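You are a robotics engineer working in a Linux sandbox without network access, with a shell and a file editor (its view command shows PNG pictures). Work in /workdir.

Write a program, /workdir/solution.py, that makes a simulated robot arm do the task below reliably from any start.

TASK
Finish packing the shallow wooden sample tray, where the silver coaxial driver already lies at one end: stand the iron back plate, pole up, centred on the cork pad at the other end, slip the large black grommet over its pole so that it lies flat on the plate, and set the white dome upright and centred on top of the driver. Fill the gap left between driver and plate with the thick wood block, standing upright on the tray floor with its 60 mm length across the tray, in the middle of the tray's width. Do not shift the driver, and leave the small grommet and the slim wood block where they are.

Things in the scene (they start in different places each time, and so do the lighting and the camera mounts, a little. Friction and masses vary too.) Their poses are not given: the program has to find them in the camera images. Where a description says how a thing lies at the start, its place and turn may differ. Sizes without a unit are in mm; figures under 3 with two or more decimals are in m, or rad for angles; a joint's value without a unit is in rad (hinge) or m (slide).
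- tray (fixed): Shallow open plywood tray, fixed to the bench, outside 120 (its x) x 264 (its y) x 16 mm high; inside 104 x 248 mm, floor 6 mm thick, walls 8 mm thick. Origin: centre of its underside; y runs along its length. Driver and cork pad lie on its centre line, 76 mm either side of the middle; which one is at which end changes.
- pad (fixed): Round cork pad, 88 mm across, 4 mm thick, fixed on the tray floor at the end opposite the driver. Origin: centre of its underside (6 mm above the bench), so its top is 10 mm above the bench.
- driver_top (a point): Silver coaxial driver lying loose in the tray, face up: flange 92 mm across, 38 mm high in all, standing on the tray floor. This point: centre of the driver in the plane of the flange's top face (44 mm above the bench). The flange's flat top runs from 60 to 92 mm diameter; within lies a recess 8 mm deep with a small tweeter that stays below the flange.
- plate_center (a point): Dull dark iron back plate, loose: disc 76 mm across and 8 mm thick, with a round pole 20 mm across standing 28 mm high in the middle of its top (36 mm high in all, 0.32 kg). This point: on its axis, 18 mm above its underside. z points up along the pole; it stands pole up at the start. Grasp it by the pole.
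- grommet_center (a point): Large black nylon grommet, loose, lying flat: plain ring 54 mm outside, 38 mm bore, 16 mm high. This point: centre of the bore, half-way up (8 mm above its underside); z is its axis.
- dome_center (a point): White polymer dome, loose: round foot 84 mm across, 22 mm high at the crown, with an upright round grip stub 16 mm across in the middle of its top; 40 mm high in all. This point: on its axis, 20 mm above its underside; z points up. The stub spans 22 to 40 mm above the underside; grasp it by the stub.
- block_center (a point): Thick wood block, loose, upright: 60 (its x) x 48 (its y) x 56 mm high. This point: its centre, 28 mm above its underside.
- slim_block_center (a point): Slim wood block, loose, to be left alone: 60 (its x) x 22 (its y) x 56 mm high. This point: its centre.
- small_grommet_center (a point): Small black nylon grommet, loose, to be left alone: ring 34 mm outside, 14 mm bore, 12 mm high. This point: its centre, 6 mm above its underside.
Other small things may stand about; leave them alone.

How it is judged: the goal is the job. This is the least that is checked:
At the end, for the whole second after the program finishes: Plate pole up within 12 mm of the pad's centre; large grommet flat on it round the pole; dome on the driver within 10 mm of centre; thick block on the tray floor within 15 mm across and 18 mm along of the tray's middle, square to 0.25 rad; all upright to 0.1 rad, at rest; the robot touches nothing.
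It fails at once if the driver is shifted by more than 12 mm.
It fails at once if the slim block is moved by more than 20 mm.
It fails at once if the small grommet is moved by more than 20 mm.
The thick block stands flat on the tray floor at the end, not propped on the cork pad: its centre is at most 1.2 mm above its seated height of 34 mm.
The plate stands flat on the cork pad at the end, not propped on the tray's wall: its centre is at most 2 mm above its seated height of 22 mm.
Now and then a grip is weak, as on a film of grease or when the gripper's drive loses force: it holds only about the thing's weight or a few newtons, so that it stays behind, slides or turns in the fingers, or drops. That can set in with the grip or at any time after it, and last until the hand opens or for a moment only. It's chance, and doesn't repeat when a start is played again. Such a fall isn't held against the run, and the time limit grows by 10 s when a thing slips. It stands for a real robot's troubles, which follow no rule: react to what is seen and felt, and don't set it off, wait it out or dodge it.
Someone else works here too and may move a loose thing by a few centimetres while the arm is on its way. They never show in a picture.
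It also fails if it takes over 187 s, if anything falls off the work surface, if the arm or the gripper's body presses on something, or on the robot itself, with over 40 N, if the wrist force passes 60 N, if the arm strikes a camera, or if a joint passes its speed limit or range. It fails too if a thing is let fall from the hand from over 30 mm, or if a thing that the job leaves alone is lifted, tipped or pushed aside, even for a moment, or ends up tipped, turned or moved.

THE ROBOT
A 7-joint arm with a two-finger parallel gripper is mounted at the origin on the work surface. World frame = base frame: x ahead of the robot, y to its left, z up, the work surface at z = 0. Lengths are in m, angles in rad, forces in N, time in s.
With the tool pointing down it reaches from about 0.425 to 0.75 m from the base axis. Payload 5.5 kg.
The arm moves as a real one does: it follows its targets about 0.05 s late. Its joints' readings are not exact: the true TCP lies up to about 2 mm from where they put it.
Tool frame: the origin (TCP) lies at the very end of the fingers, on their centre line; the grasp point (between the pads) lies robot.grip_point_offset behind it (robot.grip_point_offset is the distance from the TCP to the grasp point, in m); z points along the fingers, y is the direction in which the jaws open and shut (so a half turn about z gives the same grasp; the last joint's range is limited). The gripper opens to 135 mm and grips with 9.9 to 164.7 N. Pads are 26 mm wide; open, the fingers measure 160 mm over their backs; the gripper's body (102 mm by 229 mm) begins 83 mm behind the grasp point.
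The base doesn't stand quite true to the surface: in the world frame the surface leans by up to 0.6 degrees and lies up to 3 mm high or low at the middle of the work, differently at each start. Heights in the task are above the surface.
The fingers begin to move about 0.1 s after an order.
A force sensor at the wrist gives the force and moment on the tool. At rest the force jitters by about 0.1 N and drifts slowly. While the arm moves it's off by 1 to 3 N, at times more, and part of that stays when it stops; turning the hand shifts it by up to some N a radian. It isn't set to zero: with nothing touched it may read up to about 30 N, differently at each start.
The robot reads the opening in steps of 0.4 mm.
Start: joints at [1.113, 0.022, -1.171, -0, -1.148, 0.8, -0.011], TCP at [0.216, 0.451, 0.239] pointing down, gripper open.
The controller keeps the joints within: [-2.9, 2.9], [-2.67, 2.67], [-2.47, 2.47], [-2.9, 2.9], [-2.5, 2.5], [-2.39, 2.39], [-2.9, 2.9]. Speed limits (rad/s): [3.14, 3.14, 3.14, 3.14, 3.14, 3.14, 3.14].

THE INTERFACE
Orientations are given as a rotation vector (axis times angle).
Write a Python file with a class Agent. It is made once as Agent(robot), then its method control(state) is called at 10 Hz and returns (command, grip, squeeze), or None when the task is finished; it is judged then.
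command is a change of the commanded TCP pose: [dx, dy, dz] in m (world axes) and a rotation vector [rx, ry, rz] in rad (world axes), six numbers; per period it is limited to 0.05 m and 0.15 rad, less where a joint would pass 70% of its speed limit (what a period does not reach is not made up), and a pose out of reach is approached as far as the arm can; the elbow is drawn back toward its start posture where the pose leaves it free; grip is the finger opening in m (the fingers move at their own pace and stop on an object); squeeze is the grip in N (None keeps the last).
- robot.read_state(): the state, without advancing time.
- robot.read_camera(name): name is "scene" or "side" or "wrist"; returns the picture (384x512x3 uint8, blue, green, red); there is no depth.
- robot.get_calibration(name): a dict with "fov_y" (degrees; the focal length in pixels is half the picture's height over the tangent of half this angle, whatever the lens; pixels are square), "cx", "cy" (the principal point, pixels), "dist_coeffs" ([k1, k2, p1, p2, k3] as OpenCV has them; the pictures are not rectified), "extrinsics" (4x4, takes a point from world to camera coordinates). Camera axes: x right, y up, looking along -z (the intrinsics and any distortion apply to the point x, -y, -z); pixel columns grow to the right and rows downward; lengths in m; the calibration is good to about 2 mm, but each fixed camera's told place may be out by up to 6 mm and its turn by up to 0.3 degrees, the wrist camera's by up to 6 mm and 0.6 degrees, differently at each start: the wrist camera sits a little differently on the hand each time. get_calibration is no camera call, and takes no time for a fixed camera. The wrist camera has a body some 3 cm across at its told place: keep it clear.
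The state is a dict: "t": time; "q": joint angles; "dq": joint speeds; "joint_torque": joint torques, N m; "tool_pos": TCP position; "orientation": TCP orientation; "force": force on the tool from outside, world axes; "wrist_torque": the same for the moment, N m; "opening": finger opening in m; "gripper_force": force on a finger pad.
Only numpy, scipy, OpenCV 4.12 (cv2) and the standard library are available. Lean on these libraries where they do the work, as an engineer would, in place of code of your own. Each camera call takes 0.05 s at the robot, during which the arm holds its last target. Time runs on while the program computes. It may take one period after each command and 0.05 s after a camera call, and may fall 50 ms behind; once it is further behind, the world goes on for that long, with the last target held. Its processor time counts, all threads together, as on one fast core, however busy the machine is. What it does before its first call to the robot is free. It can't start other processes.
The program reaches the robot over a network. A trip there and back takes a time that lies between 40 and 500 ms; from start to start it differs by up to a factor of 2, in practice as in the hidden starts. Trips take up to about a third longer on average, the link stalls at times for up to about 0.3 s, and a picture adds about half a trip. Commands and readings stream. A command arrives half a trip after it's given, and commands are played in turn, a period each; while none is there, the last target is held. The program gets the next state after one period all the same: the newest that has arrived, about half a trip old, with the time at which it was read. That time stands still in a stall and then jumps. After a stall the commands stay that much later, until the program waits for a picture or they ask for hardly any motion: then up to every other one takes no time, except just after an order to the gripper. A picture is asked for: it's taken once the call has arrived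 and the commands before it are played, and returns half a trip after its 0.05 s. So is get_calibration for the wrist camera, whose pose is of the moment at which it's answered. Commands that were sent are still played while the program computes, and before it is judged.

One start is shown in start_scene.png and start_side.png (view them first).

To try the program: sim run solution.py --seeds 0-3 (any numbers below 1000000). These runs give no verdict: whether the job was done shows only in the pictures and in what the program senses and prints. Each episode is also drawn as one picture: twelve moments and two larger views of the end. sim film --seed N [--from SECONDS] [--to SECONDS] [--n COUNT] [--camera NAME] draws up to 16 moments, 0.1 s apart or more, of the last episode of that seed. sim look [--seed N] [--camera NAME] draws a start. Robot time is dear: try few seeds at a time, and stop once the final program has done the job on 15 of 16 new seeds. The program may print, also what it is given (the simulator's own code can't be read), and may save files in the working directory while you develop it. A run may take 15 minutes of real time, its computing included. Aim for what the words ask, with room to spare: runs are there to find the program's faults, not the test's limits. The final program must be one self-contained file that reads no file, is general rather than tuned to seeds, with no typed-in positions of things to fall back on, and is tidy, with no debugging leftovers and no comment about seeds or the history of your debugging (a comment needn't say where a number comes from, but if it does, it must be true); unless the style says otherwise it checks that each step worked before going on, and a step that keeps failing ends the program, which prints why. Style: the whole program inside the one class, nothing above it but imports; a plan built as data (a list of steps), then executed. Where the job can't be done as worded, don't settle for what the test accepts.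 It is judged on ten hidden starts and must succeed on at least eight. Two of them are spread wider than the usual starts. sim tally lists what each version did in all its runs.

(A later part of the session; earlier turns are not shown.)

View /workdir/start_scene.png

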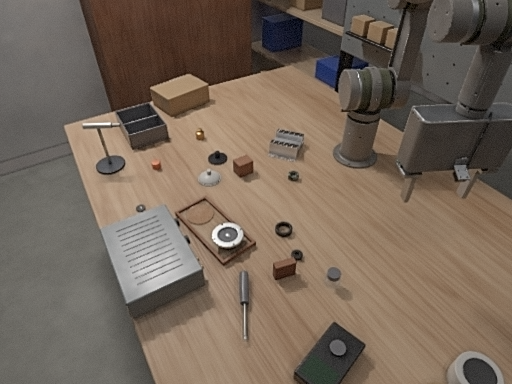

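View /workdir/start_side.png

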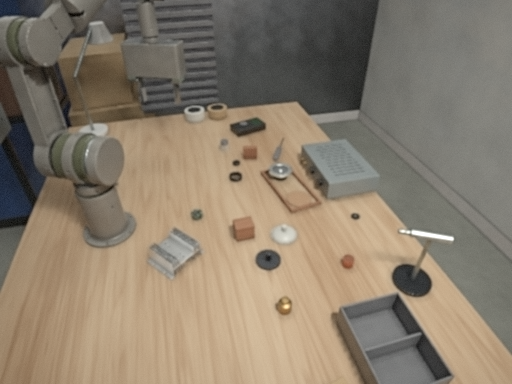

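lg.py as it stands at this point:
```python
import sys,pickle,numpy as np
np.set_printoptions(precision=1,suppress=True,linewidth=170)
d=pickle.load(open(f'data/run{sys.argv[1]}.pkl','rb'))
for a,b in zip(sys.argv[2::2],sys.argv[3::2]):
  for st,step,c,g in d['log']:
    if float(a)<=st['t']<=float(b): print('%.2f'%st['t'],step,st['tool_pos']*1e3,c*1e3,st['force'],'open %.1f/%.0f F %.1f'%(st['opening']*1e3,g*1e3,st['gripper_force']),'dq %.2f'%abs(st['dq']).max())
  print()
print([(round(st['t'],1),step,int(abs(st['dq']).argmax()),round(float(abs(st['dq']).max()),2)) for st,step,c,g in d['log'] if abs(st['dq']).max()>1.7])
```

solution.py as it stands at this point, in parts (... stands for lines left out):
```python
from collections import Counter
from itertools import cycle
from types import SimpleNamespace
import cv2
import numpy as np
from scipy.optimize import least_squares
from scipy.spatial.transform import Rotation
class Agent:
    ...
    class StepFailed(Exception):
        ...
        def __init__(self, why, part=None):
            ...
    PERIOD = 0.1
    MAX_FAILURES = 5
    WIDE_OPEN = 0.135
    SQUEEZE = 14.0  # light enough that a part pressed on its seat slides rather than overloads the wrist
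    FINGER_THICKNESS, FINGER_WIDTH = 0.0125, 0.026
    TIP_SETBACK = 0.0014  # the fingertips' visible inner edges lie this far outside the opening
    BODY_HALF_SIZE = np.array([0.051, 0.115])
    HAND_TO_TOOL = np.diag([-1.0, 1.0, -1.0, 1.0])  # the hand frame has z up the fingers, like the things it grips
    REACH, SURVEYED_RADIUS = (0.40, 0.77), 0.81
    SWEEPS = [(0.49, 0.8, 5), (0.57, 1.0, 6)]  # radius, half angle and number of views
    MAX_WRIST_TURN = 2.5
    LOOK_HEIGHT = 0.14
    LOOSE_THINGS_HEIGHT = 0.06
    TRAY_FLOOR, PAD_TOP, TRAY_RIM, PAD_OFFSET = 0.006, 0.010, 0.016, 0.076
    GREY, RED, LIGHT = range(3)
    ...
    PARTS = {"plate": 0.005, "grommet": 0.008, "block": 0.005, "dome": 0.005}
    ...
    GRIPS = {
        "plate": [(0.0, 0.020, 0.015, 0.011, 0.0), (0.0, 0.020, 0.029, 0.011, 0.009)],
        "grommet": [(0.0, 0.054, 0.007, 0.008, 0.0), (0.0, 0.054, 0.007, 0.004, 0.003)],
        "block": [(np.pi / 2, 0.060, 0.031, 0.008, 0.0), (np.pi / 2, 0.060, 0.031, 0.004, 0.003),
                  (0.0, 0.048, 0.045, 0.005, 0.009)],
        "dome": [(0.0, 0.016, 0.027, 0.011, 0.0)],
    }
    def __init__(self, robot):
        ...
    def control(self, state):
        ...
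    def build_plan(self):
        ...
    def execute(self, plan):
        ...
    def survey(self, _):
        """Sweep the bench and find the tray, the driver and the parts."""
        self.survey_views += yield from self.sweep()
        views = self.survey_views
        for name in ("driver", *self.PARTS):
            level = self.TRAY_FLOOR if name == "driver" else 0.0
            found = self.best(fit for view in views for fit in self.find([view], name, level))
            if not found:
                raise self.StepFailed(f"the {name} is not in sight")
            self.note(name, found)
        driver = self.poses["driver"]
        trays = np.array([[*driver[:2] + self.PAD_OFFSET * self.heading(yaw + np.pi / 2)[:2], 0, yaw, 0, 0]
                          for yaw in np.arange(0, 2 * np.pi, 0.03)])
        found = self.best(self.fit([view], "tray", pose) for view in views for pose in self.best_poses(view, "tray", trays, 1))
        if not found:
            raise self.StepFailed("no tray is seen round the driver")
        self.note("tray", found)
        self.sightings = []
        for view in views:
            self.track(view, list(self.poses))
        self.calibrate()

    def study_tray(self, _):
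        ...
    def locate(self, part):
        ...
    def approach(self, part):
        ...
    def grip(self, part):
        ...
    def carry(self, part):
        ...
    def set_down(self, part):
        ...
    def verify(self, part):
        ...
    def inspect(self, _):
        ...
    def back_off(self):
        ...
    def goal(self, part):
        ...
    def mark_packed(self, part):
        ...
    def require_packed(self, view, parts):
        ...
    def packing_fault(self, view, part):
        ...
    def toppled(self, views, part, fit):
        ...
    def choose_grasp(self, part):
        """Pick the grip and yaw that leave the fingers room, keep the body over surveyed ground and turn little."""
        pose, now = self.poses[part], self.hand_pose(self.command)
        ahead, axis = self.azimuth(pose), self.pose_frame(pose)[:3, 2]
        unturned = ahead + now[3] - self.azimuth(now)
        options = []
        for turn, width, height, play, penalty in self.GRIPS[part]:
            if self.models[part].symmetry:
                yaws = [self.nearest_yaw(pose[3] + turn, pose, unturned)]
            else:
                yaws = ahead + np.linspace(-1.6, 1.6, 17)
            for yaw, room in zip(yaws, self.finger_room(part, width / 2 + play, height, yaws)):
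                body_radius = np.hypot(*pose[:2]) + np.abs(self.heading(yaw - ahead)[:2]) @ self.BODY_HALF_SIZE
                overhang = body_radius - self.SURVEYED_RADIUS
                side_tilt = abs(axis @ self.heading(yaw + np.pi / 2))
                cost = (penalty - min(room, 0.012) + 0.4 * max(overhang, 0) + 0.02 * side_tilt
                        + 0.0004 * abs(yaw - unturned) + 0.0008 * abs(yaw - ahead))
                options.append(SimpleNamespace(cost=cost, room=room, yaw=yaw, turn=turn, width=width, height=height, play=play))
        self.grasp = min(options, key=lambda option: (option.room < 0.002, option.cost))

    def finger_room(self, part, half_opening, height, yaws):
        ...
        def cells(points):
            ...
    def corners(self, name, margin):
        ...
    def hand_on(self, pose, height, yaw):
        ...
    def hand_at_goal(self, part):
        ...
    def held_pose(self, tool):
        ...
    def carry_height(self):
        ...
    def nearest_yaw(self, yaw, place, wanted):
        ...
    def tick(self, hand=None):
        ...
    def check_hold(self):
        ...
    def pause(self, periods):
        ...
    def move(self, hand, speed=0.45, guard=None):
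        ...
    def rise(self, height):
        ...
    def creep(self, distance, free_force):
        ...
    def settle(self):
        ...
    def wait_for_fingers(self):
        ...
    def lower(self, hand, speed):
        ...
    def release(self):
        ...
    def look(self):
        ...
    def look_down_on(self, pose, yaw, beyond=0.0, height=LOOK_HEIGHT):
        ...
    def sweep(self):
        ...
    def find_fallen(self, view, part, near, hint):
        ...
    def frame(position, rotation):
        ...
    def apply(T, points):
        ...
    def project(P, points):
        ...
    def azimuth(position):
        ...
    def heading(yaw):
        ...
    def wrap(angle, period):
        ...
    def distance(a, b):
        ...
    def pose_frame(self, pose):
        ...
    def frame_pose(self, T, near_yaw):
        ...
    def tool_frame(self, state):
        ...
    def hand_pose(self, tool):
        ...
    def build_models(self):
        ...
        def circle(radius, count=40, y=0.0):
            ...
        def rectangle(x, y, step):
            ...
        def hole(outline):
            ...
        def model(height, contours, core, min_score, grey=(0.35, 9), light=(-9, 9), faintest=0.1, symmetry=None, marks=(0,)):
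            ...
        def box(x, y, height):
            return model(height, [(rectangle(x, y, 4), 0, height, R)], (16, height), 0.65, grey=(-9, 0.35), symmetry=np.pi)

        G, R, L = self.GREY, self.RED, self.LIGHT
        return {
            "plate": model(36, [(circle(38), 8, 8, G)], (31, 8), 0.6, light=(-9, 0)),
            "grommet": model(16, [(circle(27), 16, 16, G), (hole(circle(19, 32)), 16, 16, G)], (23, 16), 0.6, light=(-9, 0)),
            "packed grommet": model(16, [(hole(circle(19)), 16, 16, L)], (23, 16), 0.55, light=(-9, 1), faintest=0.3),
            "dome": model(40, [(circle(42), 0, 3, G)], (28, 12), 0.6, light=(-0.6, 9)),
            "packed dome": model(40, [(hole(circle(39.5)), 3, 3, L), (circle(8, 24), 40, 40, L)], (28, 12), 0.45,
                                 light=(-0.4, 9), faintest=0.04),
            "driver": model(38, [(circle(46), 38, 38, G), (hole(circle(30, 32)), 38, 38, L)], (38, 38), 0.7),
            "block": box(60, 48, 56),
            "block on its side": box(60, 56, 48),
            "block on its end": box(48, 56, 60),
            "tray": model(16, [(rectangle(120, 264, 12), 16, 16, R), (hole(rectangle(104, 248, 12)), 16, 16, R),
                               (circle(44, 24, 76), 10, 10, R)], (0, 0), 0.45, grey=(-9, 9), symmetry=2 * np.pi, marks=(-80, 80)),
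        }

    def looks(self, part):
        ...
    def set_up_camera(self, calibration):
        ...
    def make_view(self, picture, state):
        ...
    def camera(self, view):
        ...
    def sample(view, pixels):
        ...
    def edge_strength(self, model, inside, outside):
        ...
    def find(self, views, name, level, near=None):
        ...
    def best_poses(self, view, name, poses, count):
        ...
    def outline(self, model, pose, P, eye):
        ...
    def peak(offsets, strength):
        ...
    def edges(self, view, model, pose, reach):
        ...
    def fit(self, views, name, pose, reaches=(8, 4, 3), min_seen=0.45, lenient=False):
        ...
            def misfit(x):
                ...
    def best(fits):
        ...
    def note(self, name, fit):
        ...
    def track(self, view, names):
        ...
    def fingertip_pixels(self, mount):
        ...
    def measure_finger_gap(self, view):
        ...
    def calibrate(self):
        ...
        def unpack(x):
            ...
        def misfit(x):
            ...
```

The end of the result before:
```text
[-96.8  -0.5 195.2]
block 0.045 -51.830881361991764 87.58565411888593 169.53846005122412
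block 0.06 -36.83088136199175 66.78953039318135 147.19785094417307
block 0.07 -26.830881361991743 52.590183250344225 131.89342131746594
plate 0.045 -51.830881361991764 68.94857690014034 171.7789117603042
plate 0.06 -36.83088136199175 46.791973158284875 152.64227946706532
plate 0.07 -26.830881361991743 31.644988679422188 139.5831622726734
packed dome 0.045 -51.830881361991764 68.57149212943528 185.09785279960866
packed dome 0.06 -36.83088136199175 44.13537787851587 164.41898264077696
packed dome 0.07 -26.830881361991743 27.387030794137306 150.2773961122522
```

```bash
cd /workdir && python3 - <<'E'
s=open('solution.py').read()
def r(a,b):
    global s
    assert s.count(a)==1,a
    s=s.replace(a,b)
r('''        found = self.best(self.fit([view], "tray", pose) for view in views for pose in self.best_poses(view, "tray", trays, 1))
''','''        found = self.best(self.fit([view], "tray", pose)
                          for view in views for pose in self.best_poses(view, "tray", trays, 1))
''')
r('''                options.append(SimpleNamespace(cost=cost, room=room, yaw=yaw, turn=turn, width=width, height=height, play=play))
''','''                options.append(SimpleNamespace(cost=cost, room=room, yaw=yaw, turn=turn,
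                                               width=width, height=height, play=play))
''')
r('''                               (circle(44, 24, 76), 10, 10, R)], (0, 0), 0.45, grey=(-9, 9), symmetry=2 * np.pi, marks=(-80, 80)),
''','''                               (circle(44, 24, 76), 10, 10, R)], (0, 0), 0.45,
                          grey=(-9, 9), symmetry=2 * np.pi, marks=(-80, 80)),
''')
open('solution.py','w').write(s)
E
md5sum solution.py; sim run solution.py --seeds 100-103 2>&1 | tee -a final.log
```

```text
99c0b89bd3752f1bca3af31d53b28a68  solution.py
seed 100: ran (93.37 s, 1.69 s of it while the program computed)
  peaks (forces smoothed over 0.04 s; joint_speed as a share of its limit): {'wrist_N': 18.97, 'joint_speed': 0.6}
  printed:
    Tray packed after 91.7 s. Seen offsets from their places, mm: plate 0.9, grommet 2.0, block 1.5, dome 0.8.
seed 101: ran (98.26 s, 1.69 s of it while the program computed)
  peaks (forces smoothed over 0.04 s; joint_speed as a share of its limit): {'wrist_N': 25.96, 'joint_speed': 0.46}
  printed:
    Tray packed after 96.6 s. Seen offsets from their places, mm: plate 0.9, grommet 0.8, block 0.9, dome 1.3.
seed 102: ran (112.02 s, 1.82 s of it while the program computed)
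  peaks (forces smoothed over 0.04 s; joint_speed as a share of its limit): {'wrist_N': 18.84, 'joint_speed': 0.45}; upsets: ['plate was moved 26 mm at 19.2 s']
  printed:
    27.4 s: carry (plate) failed: the plate has left the fingers
    Tray packed after 110.3 s. Seen offsets from their places, mm: plate 1.4, grommet 1.9, block 0.9, dome 1.0.
seed 103: ran (103.47 s, 1.47 s of it while the program computed)
  peaks (forces smoothed over 0.04 s; joint_speed as a share of its limit): {'wrist_N': 16.25, 'joint_speed': 0.44}; upsets: ['plate was moved 18 mm at 18.7 s']
  printed:
    45.8 s: weak grip on the grommet (2.6 N), gripping again
    Tray packed after 101.8 s. Seen offsets from their places, mm: plate 2.2, grommet 2.9, block 1.5, dome 1.0.
seed 100 drawn, picture: /workdir/pics/film_32_100.png
seed 101 drawn, picture: /workdir/pics/film_32_101.png
seed 102 drawn, picture: /workdir/pics/film_32_102.png
seed 103 drawn, picture: /workdir/pics/film_32_103.png
4 run
```

View /workdir/pics/film_32_102.png

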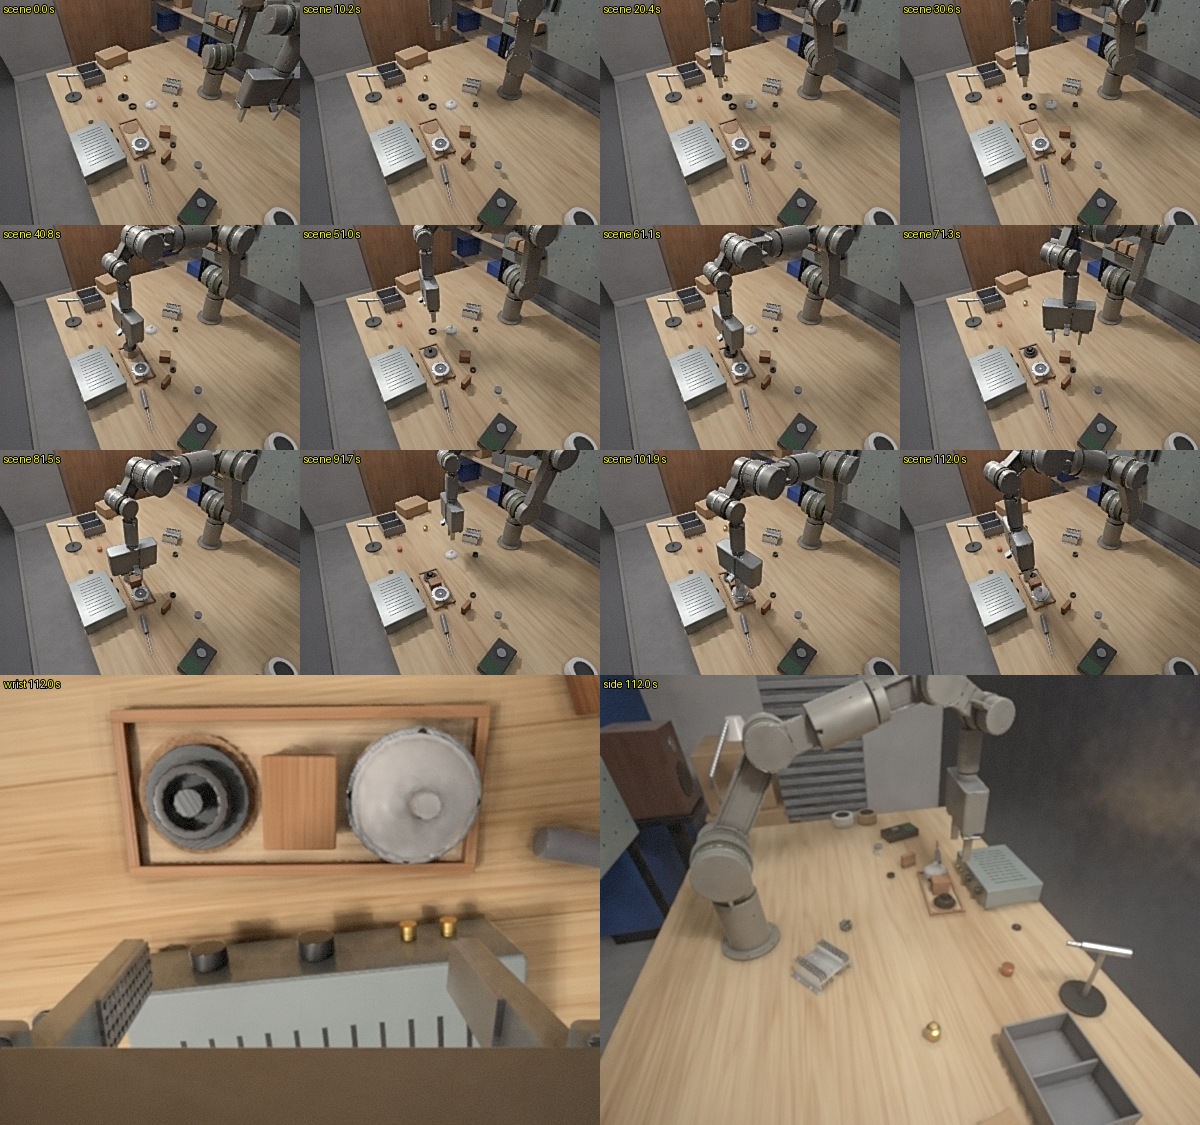

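```bash
cd /workdir && sim run solution.py --seeds 104-107 2>&1 | tee -a final.log
```

```text
seed 104: ran (99.67 s, 1.48 s of it while the program computed)
  peaks (forces smoothed over 0.04 s; joint_speed as a share of its limit): {'wrist_N': 19.05, 'joint_speed': 0.53}
  printed:
    Tray packed after 98.0 s. Seen offsets from their places, mm: plate 0.4, grommet 3.1, block 1.6, dome 2.1.
seed 105: ran (96.37 s, 1.66 s of it while the program computed)
  peaks (forces smoothed over 0.04 s; joint_speed as a share of its limit): {'wrist_N': 19.02, 'joint_speed': 0.44}; upsets: ['plate was moved 29 mm at 17.4 s']
  printed:
    Tray packed after 94.7 s. Seen offsets from their places, mm: plate 0.6, grommet 0.8, block 0.8, dome 1.2.
seed 106: ran (89.71 s, 1.34 s of it while the program computed)
  peaks (forces smoothed over 0.04 s; joint_speed as a share of its limit): {'wrist_N': 14.2, 'joint_speed': 0.54}
  printed:
    Tray packed after 88.1 s. Seen offsets from their places, mm: plate 1.6, grommet 1.2, block 1.1, dome 0.5.
seed 107: ran (97.28 s, 1.53 s of it while the program computed)
  peaks (forces smoothed over 0.04 s; joint_speed as a share of its limit): {'wrist_N': 18.11, 'joint_speed': 0.48}
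  printed:
    62.7 s: weak grip on the block (6.2 N), gripping again
    Tray packed after 95.7 s. Seen offsets from their places, mm: plate 2.3, grommet 1.4, block 2.1, dome 1.4.
seed 104 drawn, picture: /workdir/pics/film_36_104.png
seed 105 drawn, picture: /workdir/pics/film_36_105.png
seed 106 drawn, picture: /workdir/pics/film_36_106.png
seed 107 drawn, picture: /workdir/pics/film_36_107.png
4 run
```

```bash
cd /workdir && sim run solution.py --seeds 108-111 2>&1 | tee -a final.log
```

```text
seed 108: ran (88.09 s, 1.76 s of it while the program computed)
  peaks (forces smoothed over 0.04 s; joint_speed as a share of its limit): {'wrist_N': 16.77, 'joint_speed': 0.47}; upsets: ['plate was moved 27 mm at 16.4 s']
  printed:
    Tray packed after 86.5 s. Seen offsets from their places, mm: plate 1.1, grommet 1.8, block 1.6, dome 0.8.
seed 109: ran (96.37 s, 1.59 s of it while the program computed)
  peaks (forces smoothed over 0.04 s; joint_speed as a share of its limit): {'wrist_N': 22.2, 'joint_speed': 0.45}
  printed:
    Tray packed after 94.7 s. Seen offsets from their places, mm: plate 1.4, grommet 1.0, block 0.7, dome 0.8.
seed 110: ran (94.37 s, 1.77 s of it while the program computed)
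  peaks (forces smoothed over 0.04 s; joint_speed as a share of its limit): {'wrist_N': 32.93, 'joint_speed': 0.51}
  printed:
    Tray packed after 92.7 s. Seen offsets from their places, mm: plate 1.6, grommet 1.9, block 1.3, dome 3.1.
seed 111: ran (102.96 s, 1.56 s of it while the program computed)
  peaks (forces smoothed over 0.04 s; joint_speed as a share of its limit): {'wrist_N': 17.57, 'joint_speed': 0.45}
  printed:
    24.0 s: grip (plate) failed: the plate has left the fingers
    Tray packed after 101.4 s. Seen offsets from their places, mm: plate 0.6, grommet 1.5, block 1.9, dome 1.3.
seed 108 drawn, picture: /workdir/pics/film_40_108.png
seed 109 drawn, picture: /workdir/pics/film_40_109.png
seed 110 drawn, picture: /workdir/pics/film_40_110.png
seed 111 drawn, picture: /workdir/pics/film_40_111.png
4 run
```

```bash
cd /workdir && sim run solution.py --seeds 112-115 2>&1 | tee -a final.log
```

```text
seed 112: ran (113.22 s, 1.81 s of it while the program computed)
  peaks (forces smoothed over 0.04 s; joint_speed as a share of its limit): {'wrist_N': 21.51, 'joint_speed': 0.44}
  printed:
    27.2 s: carry (plate) failed: the plate has left the fingers
    Tray packed after 111.5 s. Seen offsets from their places, mm: plate 1.2, grommet 0.8, block 1.9, dome 0.9.
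seed 113: ran (91.5 s, 1.75 s of it while the program computed)
  peaks (forces smoothed over 0.04 s; joint_speed as a share of its limit): {'wrist_N': 21.51, 'joint_speed': 0.49}
  printed:
    Tray packed after 89.8 s. Seen offsets from their places, mm: plate 1.0, grommet 2.1, block 0.7, dome 1.6.
seed 114: ran (101.02 s, 1.6 s of it while the program computed)
  peaks (forces smoothed over 0.04 s; joint_speed as a share of its limit): {'wrist_N': 18.45, 'joint_speed': 0.5}
  printed:
    Tray packed after 99.3 s. Seen offsets from their places, mm: plate 1.5, grommet 0.2, block 0.4, dome 2.2.
seed 115: ran (109.47 s, 1.78 s of it while the program computed)
  peaks (forces smoothed over 0.04 s; joint_speed as a share of its limit): {'wrist_N': 24.99, 'joint_speed': 0.48}
  printed:
    26.1 s: carry (plate) failed: the plate has left the fingers
    Tray packed after 107.7 s. Seen offsets from their places, mm: plate 2.0, grommet 1.0, block 0.8, dome 1.2.
seed 112 drawn, picture: /workdir/pics/film_44_112.png
seed 113 drawn, picture: /workdir/pics/film_44_113.png
seed 114 drawn, picture: /workdir/pics/film_44_114.png
seed 115 drawn, picture: /workdir/pics/film_44_115.png
4 run
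```

```bash
cd /workdir && python3 - <<'E'
import cv2,glob,numpy as np
T=[]
for s in range(100,116):
    im=cv2.imread(glob.glob(f'pics/film_*_{s}.png')[0])[675:975,:600].copy()
    cv2.putText(im,str(s),(540,20),0,0.7,(0,255,255),2); T.append(cv2.resize(im,(500,250),interpolation=cv2.INTER_AREA))
cv2.imwrite('ends.png',np.vstack([np.hstack(T[i:i+4]) for i in range(0,16,4)]))
E
sim tally | tail -30; grep -h -o "upsets.*" all.log final.log | sed 's/[0-9.]\+/N/g' | sort | uniq -c; python3 lg.py 15 25 27; python3 lg.py 15 34 35.6; sim film --seed 112 --from 25.4 --to 27.8 --n 12 --camera wrist
```

View /workdir/ends.png

```text
versions 1-1: 1 runs
version 2, probe.py: 1 runs, on seeds 0; peak wrist force 5 N, highest fall 0 mm, largest shift of a thing to be left alone 0 mm
version 3, probe.py: 2 runs, on seeds 1-2; peak wrist force 13 N, highest fall 0 mm, largest shift of a thing to be left alone 0 mm
version 4, probe.py: 6 runs, on seeds 3-8; peak wrist force 8 N, highest fall 0 mm, largest shift of a thing to be left alone 0 mm
version 5, dev.py: 1 runs, on seeds 0; peak wrist force 17 N, highest fall 0 mm, largest shift of a thing to be left alone 0 mm
version 6, dev.py: 1 runs, on seeds 1; peak wrist force 14 N, highest fall 0 mm, largest shift of a thing to be left alone 0 mm
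version 7, dev.py: 3 runs, on seeds 2-4; peak wrist force 15 N, highest fall 10 mm, largest shift of a thing to be left alone 0 mm
version 8, dev.py: 3 runs, on seeds 3-5; peak wrist force 32 N, highest fall 0 mm, largest shift of a thing to be left alone 0 mm
version 9, dev.py: 4 runs, on seeds 6-9; peak wrist force 31 N, highest fall 0 mm, largest shift of a thing to be left alone 0 mm
version 10, devdrop.py: 1 runs, on seeds 10; peak wrist force 18 N, highest fall 31 mm, largest shift of a thing to be left alone 0 mm
version 11, devdrop.py: 2 runs, on seeds 11-12; peak wrist force 20 N, highest fall 18 mm, largest shift of a thing to be left alone 1 mm
version 12, dev.py: 3 runs, on seeds 13-15; peak wrist force 23 N, highest fall 0 mm, largest shift of a thing to be left alone 0 mm
version 13, solution.py as it stands: 16 runs, on seeds 100-115; peak wrist force 33 N, highest fall 0 mm, largest shift of a thing to be left alone 0 mm
     10 upsets: ['plate was moved N mm at N s']
25.52 grip plate [ 532.4 -107.2   13.1] [ 531.9 -107.2   17. ] [-1.3 -1.7  5.2] open 19.6/5 F 14.0 dq 0.00
25.64 grip plate [ 532.4 -107.2   13.1] [ 531.9 -107.3   27.7] [-1.4 -1.7  5.2] open 19.6/5 F 14.0 dq 0.00
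25.68 grip plate [ 532.4 -107.3   13.1] [ 531.9 -107.3   42.4] [-1.3 -1.7  5.2] open 19.6/5 F 14.0 dq 0.00
25.76 grip plate [ 532.4 -107.2   13.1] [ 531.9 -107.3   58.3] [-1.3 -1.7  5.2] open 19.6/5 F 14.0 dq 0.00
25.93 grip plate [ 531.4 -107.    14.5] [ 531.9 -107.3   73. ] [-1.5 -2.  -0.1] open 19.6/5 F 14.0 dq 0.16
26.01 grip plate [ 529.9 -106.7   23.8] [ 532.  -107.4   83.7] [-1.6 -1.9  0.9] open 19.2/5 F 14.0 dq 0.21
26.14 grip plate [ 531.3 -107.    47.4] [ 532.  -107.4   87.8] [-0.4 -2.   3.9] open 6.8/5 F 0.0 dq 0.26
26.23 grip plate [ 532.4 -107.2   59.9] [ 532.  -107.4   87.8] [-1.7 -1.9  2.3] open 5.3/42 F 0.0 dq 0.15
26.35 grip plate [ 532.1 -107.2   75.3] [ 532.  -107.4   87.8] [-1.7 -2.1  4.6] open 4.9/42 F 0.0 dq 0.20
26.45 grip plate [ 532.5 -107.2   85.5] [ 532.  -107.4   87.8] [-1.4 -2.   5.6] open 4.9/42 F 0.0 dq 0.10
26.55 grip plate [ 532.5 -107.3   88.8] [ 532.  -107.4   87.8] [-1.7 -2.3  5.1] open 4.9/42 F 0.0 dq 0.01
26.65 grip plate [ 532.3 -107.2   88.8] [ 532.  -107.4   91.5] [-1.9 -2.2  3.9] open 11.7/42 F 0.0 dq 0.00
26.70 grip plate [ 532.3 -107.2   88.8] [ 532.  -107.4  100.8] [-1.7 -2.2  3.9] open 20.4/42 F 0.0 dq 0.00
26.80 grip plate [ 532.3 -107.2   88.8] [ 532.  -107.4  112.8] [-1.6 -2.2  4. ] open 37.7/42 F 0.0 dq 0.00
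26.88 grip plate [ 532.4 -107.2   88.8] [ 532.  -107.4  124.9] [-1.4 -2.1  4.1] open 41.1/42 F 0.0 dq 0.01

[]
34.26 grip plate [ 531.8 -109.2   13.3] [ 531.2 -109.3   17. ] [-2.4 -1.7  9.2] open 19.6/5 F 14.0 dq 0.00
34.52 grip plate [ 531.8 -109.2   13.3] [ 531.2 -109.3   27.7] [-2.3 -1.6  9.1] open 19.6/5 F 14.0 dq 0.00
34.61 grip plate [ 531.8 -109.2   13.3] [ 531.2 -109.4   42.4] [-2.3 -1.8  9. ] open 19.6/5 F 14.0 dq 0.00
34.61 grip plate [ 531.8 -109.2   13.3] [ 531.2 -109.4   58.3] [-2.3 -1.8  9. ] open 19.6/5 F 14.0 dq 0.00
34.78 grip plate [ 531.8 -109.2   13.3] [ 531.2 -109.4   73. ] [-1.3 -1.9 -0.9] open 19.6/5 F 14.0 dq 0.04
34.88 grip plate [ 530.1 -108.8   19.9] [ 531.2 -109.4   83.7] [-2.1 -1.2  3.4] open 19.6/5 F 14.0 dq 0.11
34.98 grip plate [ 529.8 -108.8   28.7] [ 531.2 -109.5   87.8] [-1.7 -1.3 -1.1] open 19.6/5 F 14.0 dq 0.22
35.10 carry plate [ 531.  -109.    51.6] [ 533.1 -106.4   87.8] [-1.3 -2.1  0.9] open 19.6/5 F 14.0 dq 0.27
35.17 carry plate [ 531.7 -109.2   64.6] [538.3 -97.7  87.9] [-1.5 -2.   0.7] open 19.6/5 F 14.0 dq 0.24
35.33 carry plate [ 531.9 -109.2   84.4] [545.9 -84.3  87.9] [-2.2 -2.1  3.2] open 19.6/5 F 14.0 dq 0.12
35.40 carry plate [ 531.9 -109.2   87.7] [554.9 -67.   87.9] [-1.7 -1.4  1.4] open 19.6/5 F 14.0 dq 0.06
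35.49 carry plate [ 532.5 -108.6   89.5] [564.4 -46.8  87.9] [-1.3 -2.   0.8] open 19.6/5 F 14.0 dq 0.04
35.55 carry plate [ 533.9 -105.8   90.9] [573.7 -24.8  88. ] [-2.3 -3.4  1.4] open 19.6/5 F 14.0 dq 0.15

[]
picture: /workdir/pics/part_0_112.png
```

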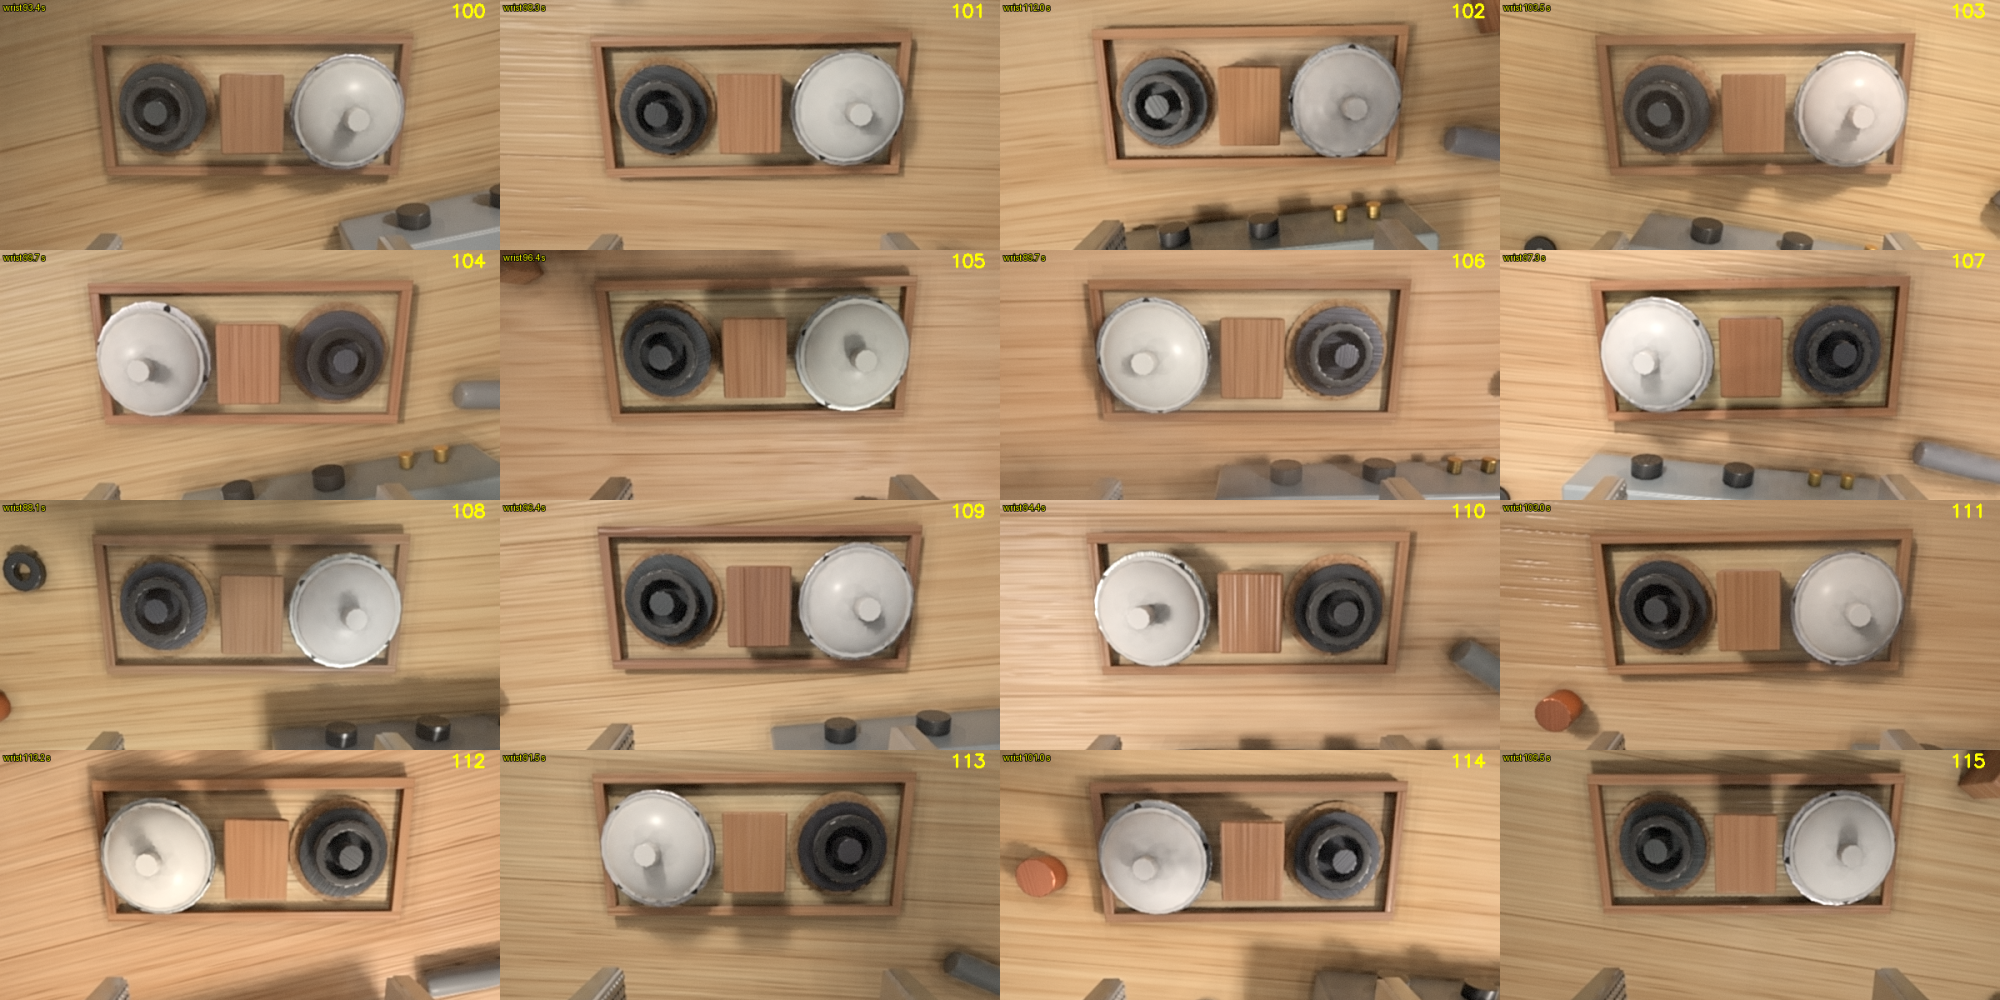

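View /workdir/pics/part_0_112.png

```bash
cd /workdir && md5sum solution.py; grep -n -i -E "seed|debug|open\(|pickle|TODO" solution.py; sed -n 1,12p solution.py; grep -c "^class\|^def" solution.py
```

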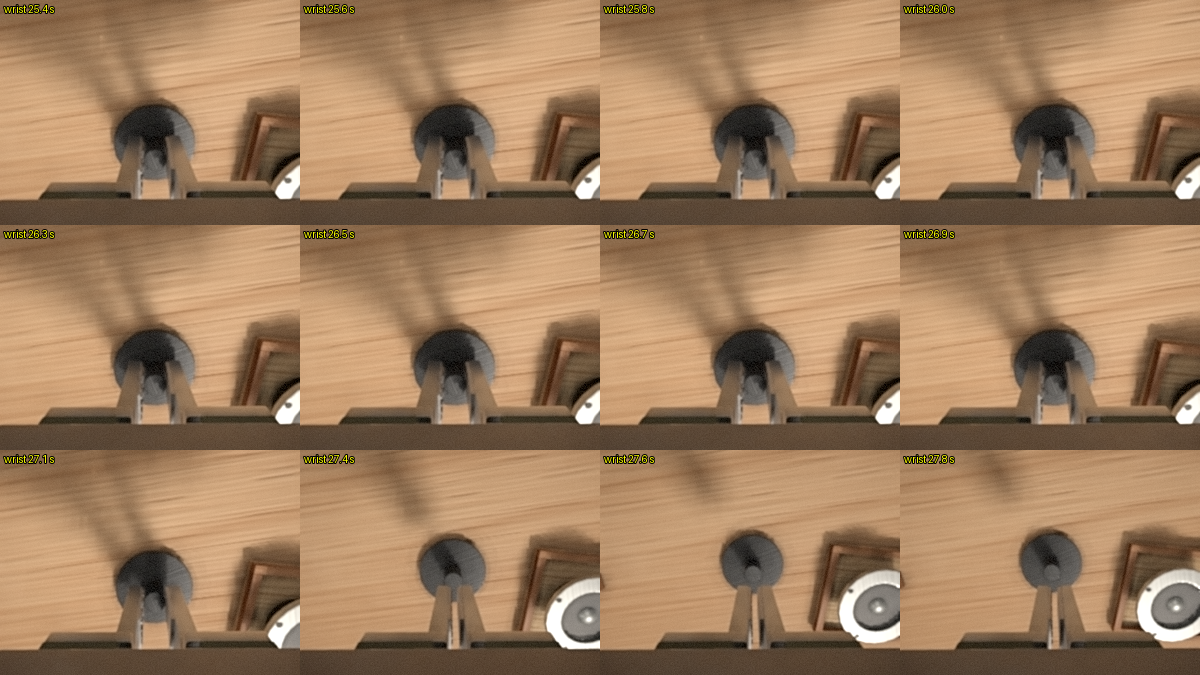

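```text
99c0b89bd3752f1bca3af31d53b28a68  solution.py
from collections import Counter
from itertools import cycle
from types import SimpleNamespace

import cv2
import numpy as np
from scipy.optimize import least_squares
from scipy.spatial.transform import Rotation


class Agent:
    """Packs the sample tray: back plate, large grommet, thick block and dome.
1
```

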